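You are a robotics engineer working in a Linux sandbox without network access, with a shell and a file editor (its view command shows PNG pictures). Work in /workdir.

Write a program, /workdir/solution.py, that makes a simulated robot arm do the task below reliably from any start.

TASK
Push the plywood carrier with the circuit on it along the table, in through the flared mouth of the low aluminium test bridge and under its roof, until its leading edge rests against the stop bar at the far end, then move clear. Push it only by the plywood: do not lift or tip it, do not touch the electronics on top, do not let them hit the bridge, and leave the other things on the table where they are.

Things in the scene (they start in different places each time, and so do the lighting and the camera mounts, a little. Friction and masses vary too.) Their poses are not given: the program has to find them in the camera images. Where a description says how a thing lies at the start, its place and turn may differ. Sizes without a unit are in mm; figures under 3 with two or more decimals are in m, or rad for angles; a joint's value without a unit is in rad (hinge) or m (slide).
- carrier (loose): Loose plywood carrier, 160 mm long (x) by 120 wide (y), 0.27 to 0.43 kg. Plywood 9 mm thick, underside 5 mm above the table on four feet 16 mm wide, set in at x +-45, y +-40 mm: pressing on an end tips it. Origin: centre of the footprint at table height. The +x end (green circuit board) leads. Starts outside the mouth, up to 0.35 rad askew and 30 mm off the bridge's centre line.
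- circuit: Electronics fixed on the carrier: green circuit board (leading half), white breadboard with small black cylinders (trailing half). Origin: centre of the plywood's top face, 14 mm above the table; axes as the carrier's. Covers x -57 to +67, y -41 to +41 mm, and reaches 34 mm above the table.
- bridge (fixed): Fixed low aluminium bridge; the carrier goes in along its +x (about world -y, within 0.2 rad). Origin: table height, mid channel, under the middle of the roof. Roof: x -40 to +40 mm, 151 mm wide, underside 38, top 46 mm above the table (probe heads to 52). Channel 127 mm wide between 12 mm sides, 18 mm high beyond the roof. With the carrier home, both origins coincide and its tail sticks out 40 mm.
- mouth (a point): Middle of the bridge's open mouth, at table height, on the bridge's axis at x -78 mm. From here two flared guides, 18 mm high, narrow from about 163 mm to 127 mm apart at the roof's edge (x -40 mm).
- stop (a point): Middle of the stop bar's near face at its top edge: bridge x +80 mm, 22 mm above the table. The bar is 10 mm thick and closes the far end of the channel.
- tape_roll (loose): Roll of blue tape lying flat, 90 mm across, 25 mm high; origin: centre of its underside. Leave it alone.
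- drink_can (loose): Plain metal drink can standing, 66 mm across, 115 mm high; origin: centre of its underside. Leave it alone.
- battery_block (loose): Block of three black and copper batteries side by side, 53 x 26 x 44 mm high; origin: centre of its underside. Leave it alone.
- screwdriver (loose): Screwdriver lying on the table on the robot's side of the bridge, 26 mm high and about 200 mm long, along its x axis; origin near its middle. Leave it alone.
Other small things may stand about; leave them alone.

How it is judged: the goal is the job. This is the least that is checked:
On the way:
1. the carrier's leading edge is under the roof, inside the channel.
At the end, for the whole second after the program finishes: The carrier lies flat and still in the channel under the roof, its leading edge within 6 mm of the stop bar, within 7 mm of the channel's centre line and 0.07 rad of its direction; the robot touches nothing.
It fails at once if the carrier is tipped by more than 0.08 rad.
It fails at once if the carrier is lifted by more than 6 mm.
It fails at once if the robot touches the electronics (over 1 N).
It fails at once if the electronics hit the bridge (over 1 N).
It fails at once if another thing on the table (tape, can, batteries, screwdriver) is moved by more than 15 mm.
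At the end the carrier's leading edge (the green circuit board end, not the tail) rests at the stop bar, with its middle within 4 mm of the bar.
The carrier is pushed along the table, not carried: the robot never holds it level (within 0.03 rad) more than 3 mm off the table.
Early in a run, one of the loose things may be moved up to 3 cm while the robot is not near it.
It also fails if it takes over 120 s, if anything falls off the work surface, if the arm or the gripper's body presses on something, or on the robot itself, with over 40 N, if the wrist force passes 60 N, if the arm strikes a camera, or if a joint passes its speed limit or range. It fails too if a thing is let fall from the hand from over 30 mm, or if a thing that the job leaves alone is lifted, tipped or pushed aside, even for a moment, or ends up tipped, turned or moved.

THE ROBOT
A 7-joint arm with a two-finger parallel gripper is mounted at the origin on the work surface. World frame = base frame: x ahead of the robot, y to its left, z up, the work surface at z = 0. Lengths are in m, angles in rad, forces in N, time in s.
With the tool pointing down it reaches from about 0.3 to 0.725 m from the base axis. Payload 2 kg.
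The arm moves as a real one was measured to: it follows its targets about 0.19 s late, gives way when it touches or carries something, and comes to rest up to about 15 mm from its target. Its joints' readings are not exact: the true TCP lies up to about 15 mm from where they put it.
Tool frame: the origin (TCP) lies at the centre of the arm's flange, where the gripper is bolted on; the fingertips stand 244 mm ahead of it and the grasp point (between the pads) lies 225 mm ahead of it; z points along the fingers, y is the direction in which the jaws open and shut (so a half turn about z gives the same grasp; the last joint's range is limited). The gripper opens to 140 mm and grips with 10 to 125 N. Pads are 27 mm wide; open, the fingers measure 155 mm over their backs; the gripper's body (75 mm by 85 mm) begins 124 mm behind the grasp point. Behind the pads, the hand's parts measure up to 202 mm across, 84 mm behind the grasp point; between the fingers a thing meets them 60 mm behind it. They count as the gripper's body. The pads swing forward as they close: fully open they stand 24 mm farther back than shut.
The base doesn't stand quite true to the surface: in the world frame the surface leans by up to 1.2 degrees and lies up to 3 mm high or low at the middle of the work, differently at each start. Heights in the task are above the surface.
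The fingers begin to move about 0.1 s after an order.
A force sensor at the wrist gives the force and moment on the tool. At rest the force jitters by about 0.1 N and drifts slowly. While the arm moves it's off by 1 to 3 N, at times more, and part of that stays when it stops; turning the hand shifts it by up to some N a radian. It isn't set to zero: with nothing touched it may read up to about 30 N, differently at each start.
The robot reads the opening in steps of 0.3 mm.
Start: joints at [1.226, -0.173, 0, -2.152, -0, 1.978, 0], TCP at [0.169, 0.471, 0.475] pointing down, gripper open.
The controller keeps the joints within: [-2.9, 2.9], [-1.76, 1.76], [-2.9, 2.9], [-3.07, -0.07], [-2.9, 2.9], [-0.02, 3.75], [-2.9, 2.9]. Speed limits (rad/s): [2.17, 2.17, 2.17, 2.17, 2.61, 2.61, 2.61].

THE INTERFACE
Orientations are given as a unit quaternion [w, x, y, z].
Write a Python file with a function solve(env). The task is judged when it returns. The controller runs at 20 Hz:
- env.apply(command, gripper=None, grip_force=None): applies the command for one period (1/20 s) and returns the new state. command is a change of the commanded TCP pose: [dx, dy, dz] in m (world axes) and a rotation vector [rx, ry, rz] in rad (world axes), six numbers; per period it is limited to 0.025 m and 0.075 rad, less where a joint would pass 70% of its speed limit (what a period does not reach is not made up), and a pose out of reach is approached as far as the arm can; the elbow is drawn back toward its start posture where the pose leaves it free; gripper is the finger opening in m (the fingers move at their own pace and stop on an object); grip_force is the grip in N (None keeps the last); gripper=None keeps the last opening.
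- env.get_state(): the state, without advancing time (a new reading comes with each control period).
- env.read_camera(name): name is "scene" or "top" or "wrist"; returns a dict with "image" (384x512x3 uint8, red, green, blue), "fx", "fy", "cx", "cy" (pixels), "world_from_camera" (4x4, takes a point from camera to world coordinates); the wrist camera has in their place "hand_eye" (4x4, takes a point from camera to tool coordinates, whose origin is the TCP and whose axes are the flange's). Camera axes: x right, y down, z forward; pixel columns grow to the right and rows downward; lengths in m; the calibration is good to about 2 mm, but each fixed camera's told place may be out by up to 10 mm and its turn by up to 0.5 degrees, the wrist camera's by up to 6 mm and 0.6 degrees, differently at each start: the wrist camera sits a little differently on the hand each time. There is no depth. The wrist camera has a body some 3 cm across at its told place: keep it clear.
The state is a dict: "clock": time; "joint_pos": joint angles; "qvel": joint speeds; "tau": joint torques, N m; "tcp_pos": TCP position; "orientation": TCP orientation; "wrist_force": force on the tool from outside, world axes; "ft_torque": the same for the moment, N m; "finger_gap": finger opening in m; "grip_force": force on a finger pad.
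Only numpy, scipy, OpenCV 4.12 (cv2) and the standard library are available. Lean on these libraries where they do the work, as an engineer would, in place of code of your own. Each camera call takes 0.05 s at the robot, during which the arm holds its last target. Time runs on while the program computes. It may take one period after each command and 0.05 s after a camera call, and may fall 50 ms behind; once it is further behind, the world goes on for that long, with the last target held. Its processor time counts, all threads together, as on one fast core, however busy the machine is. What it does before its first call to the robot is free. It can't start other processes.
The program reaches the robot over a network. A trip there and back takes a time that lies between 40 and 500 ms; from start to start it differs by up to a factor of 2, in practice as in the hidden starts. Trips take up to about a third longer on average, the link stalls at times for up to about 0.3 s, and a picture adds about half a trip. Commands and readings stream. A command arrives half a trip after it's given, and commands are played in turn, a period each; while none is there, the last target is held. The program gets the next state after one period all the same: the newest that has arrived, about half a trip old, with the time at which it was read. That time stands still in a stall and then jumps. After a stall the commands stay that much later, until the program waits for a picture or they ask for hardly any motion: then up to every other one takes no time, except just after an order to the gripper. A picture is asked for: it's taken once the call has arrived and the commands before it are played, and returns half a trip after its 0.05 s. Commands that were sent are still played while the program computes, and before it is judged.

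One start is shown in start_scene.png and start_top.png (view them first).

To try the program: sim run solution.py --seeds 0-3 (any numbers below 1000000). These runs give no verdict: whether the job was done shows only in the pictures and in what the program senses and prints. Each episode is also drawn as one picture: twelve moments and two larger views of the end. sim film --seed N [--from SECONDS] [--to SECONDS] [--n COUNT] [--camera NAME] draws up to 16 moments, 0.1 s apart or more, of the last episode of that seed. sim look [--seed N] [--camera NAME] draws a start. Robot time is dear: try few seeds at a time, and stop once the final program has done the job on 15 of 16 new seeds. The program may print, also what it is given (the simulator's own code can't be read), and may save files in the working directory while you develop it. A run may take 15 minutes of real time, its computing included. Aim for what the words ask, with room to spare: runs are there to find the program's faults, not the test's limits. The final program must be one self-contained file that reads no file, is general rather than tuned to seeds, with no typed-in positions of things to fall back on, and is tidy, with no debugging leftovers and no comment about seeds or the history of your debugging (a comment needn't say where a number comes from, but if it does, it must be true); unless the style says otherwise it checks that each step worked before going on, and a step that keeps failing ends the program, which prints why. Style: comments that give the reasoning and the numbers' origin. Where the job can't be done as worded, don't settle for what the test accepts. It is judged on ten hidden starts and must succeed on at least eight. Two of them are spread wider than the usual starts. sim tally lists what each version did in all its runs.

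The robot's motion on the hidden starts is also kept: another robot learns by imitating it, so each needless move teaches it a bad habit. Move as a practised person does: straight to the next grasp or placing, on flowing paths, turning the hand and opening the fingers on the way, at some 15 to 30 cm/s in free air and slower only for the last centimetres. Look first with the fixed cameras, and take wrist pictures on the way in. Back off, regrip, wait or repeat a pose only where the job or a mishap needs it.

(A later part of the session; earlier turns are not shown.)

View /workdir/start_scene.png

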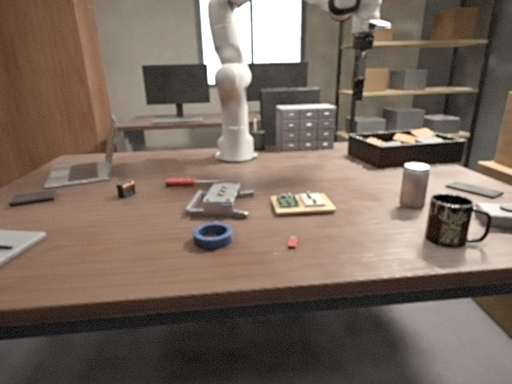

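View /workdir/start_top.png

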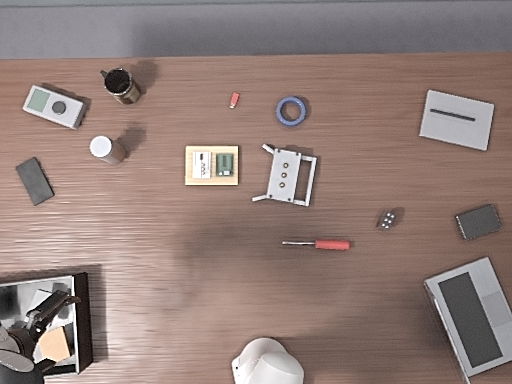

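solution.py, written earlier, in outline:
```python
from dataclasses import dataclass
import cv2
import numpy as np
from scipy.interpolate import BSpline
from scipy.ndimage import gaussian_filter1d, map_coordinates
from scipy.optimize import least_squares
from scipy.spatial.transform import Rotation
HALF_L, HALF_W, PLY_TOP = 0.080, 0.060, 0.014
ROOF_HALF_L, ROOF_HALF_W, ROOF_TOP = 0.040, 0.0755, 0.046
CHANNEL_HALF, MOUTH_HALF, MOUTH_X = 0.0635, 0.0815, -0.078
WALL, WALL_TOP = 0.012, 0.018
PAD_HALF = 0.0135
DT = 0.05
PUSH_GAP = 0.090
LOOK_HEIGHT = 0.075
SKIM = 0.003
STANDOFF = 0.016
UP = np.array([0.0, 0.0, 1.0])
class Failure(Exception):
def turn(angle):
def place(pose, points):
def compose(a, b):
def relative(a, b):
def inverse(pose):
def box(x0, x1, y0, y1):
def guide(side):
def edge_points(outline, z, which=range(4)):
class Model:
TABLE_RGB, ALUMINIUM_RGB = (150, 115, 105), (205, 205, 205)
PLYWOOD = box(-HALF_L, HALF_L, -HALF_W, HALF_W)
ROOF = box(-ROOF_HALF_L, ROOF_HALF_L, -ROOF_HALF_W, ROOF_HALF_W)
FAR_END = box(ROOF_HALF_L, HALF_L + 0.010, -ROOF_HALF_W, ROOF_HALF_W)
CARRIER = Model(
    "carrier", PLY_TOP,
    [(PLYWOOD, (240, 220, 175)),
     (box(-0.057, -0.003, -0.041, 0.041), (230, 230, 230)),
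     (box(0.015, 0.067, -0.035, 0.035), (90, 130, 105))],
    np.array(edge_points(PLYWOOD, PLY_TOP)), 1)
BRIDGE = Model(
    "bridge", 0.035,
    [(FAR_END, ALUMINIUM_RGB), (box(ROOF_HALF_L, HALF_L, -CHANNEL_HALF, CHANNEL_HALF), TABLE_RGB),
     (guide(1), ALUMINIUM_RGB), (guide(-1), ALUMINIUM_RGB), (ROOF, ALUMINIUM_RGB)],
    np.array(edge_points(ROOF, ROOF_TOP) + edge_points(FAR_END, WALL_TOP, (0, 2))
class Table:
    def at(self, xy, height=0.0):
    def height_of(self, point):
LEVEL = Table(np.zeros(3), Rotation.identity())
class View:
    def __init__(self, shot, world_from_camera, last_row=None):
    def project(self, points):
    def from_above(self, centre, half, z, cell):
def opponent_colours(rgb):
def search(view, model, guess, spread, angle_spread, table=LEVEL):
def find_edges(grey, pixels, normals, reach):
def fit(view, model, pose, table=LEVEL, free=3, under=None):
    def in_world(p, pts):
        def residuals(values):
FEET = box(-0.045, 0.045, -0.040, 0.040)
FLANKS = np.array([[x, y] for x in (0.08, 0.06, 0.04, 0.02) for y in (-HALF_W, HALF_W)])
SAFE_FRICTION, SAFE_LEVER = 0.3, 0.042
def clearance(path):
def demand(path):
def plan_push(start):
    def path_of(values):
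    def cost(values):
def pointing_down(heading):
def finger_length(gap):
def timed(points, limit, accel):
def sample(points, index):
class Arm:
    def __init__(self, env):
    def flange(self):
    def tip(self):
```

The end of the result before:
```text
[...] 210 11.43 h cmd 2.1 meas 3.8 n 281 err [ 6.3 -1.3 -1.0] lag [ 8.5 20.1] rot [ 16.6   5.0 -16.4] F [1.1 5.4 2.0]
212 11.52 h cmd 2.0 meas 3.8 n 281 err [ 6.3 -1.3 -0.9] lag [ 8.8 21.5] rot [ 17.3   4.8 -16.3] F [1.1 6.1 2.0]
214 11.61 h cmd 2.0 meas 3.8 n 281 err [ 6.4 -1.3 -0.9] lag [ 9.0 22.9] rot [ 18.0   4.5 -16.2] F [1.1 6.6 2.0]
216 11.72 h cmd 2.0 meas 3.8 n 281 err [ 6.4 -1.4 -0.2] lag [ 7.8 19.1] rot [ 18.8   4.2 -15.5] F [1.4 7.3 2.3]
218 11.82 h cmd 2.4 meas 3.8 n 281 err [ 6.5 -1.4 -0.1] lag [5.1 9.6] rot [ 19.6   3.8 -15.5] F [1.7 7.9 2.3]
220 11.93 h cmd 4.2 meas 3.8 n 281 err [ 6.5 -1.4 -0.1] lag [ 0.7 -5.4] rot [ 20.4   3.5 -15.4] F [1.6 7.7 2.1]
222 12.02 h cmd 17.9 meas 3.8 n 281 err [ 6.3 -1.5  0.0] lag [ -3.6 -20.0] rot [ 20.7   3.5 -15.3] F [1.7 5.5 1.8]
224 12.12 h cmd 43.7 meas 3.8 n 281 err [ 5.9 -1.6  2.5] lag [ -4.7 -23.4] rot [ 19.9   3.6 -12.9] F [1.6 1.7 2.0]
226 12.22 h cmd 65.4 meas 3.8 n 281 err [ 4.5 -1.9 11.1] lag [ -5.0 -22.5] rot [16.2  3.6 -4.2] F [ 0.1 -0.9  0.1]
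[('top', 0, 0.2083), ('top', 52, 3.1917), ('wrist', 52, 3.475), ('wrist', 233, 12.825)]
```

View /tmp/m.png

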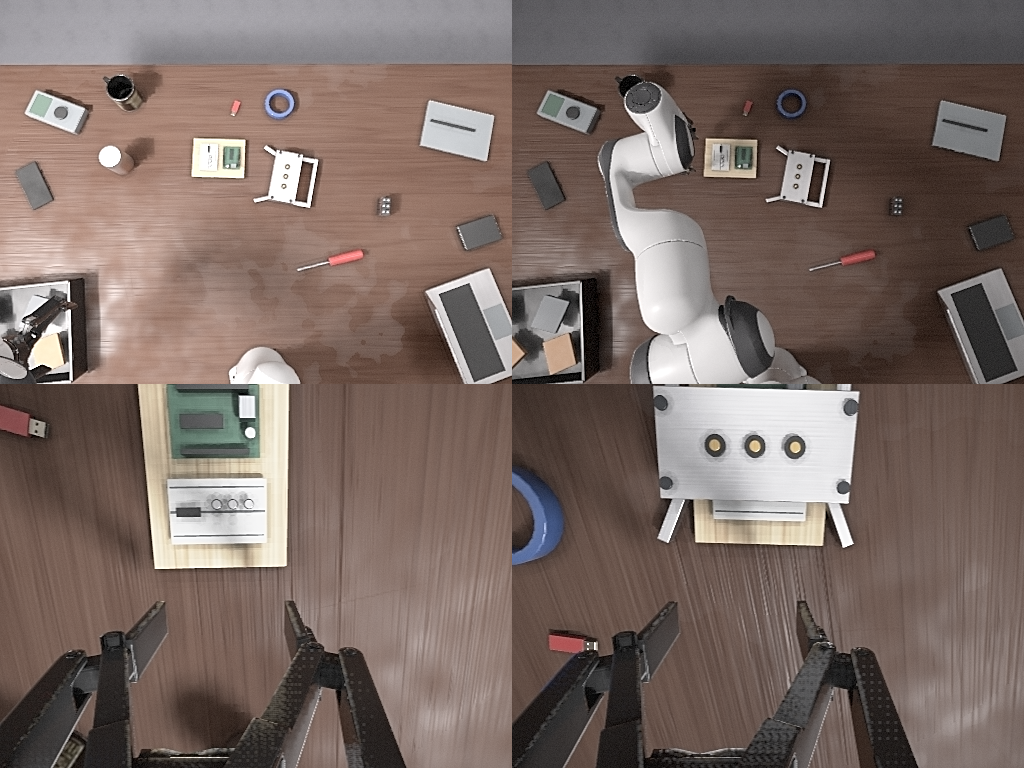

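```bash
cd /workdir; cat > dev/feas.py <<'E'
import sys,io,contextlib; sys.path.insert(0,'/workdir')
import numpy as np, solution as S
rng=np.random.default_rng(0)
def ok(r):
    with contextlib.redirect_stdout(io.StringIO()): p=S.plan_push(r)[:-1]
    return abs(S.demand(p)).max(),S.clearance(p).min()
for name,k,dist in(('usual',1,0),('usual+moved',1,.03),('wide',1.35,0),('wide+moved',1.35,.03)):
    out=[]
    for i in range(300):
        a=rng.uniform(0,6.28); r=np.array([-.232,0,0])+k*rng.uniform(-1,1,3)*[.034,.03,.35]+dist*np.array([np.cos(a),np.sin(a),0])
        out.append(ok(r))
    o=np.array(out); print(name,[(t,float(np.mean((o[:,0]>t)|(o[:,1]<-.004)).round(3))) for t in(.9,1,1.15)])
for r in([-.2,.03,.35],[-.2,.03,.2],[-.22,.03,.35],[-.2,.045,0],[-.17,.03,0],[-.2,.06,-.35],[-.2,.06,0]): print(r,ok(np.array(r)))
E
OMP_NUM_THREADS=1 python3 dev/feas.py
python3 - <<'E'
import cv2,numpy as np
ims=[cv2.imread(f'/workdir/pics/look_{i}.png') for i in list(range(1,13))+list(range(14,42))]
cv2.imwrite('/tmp/m.png',np.vstack([np.hstack([im[70:280,80:380] for im in ims[i:i+5]]) for i in range(0,40,5)]))
E
```

View /tmp/m.png

```text
usual [(0.9, 0.007), (1, 0.007), (1.15, 0.003)]
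usual+moved [(0.9, 0.097), (1, 0.057), (1.15, 0.047)]
wide [(0.9, 0.07), (1, 0.047), (1.15, 0.037)]
wide+moved [(0.9, 0.163), (1, 0.107), (1.15, 0.093)]
[-0.2, 0.03, 0.35] (np.float64(1.2810453451916757), np.float64(-0.005516467101421104))
[-0.2, 0.03, 0.2] (np.float64(0.9680716544753898), np.float64(-0.002941598321762013))
[-0.22, 0.03, 0.35] (np.float64(0.8863108207096306), np.float64(-0.0015059587936086544))
[-0.2, 0.045, 0] (np.float64(0.952288430755525), np.float64(-0.0030162535369658607))
[-0.17, 0.03, 0] (np.float64(1.6317015122691723), np.float64(-0.008131609394096715))
[-0.2, 0.06, -0.35] (np.float64(0.8326920878186275), np.float64(-0.0005031383365633304))
[-0.2, 0.06, 0] (np.float64(1.2534201106045797), np.float64(-0.005919672200155593))
```

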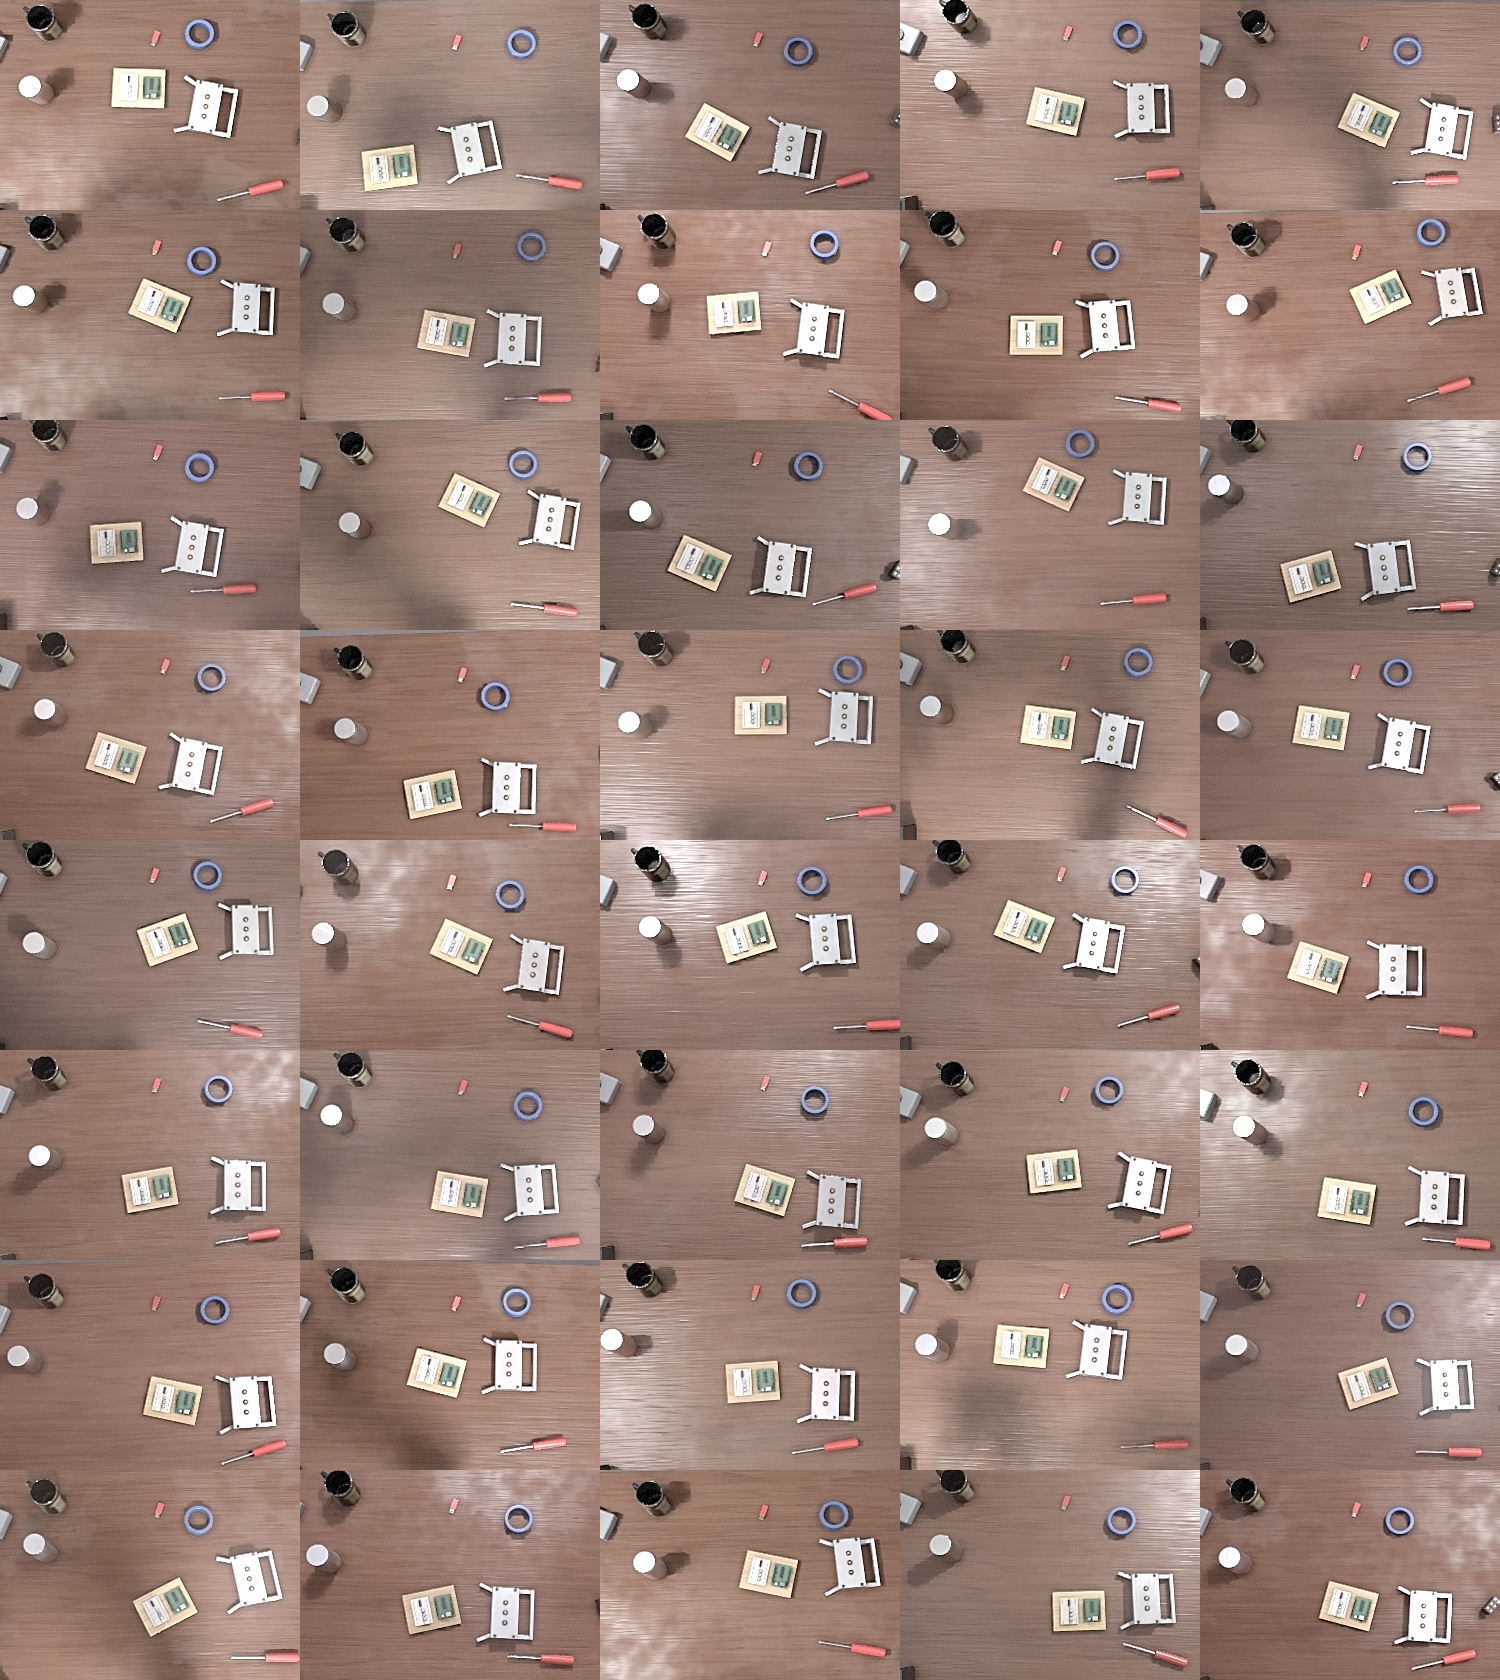

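```bash
cd /workdir; cat > dev/t_cl.py <<'E'
import sys,io,contextlib,pickle,time; sys.path.insert(0,'/workdir')
from solution import *
top=pickle.load(open('dev/p0.pkl','rb'))['top']
tiles=[]
for seed,i in enumerate(list(range(1,13))+list(range(14,42))):
    c=dict(top,image=cv2.imread(f'pics/look_{i}.png')[:,:,::-1].copy()); v=View(c,c['world_from_camera'])
    with contextlib.redirect_stdout(io.StringIO()):
        b,_=fit(v,BRIDGE,search(v,BRIDGE,np.array([0.5, 0, -np.pi / 2]), (0.27, 0.40), 0.4))
    im=v.from_above(place(b,[-.2,0]),np.array([.25,.28]),.014,.003)
    o=opponent_colours(cv2.GaussianBlur(im,(0,0),.8))
    red=o[...,1]; t=np.median(red)
    m=((red<.25*t)|(red>2*t)).astype(np.uint8)
    out=im.copy(); out[m>0]=(0,255,0)
    tiles.append(np.hstack([im,out])[:,:,::-1]); print(round(float(t),2),end=' ')
cv2.imwrite('/tmp/m.png',np.vstack([np.hstack(tiles[i:i+5]) for i in range(0,40,5)]))
E
python3 dev/t_cl.py
```

View /tmp/m.png

```text
0.57 0.37 0.52 0.51 0.52 0.53 0.45 0.59 0.67 0.65 0.5 0.47 0.45 0.56 0.45 0.6 0.66 0.53 0.51 0.55 0.48 0.55 0.49 0.51 0.61 0.56 0.44 0.52 0.51 0.46 0.64 0.63 0.47 0.52 0.51 0.56 0.65 0.6 0.51 0.66
```

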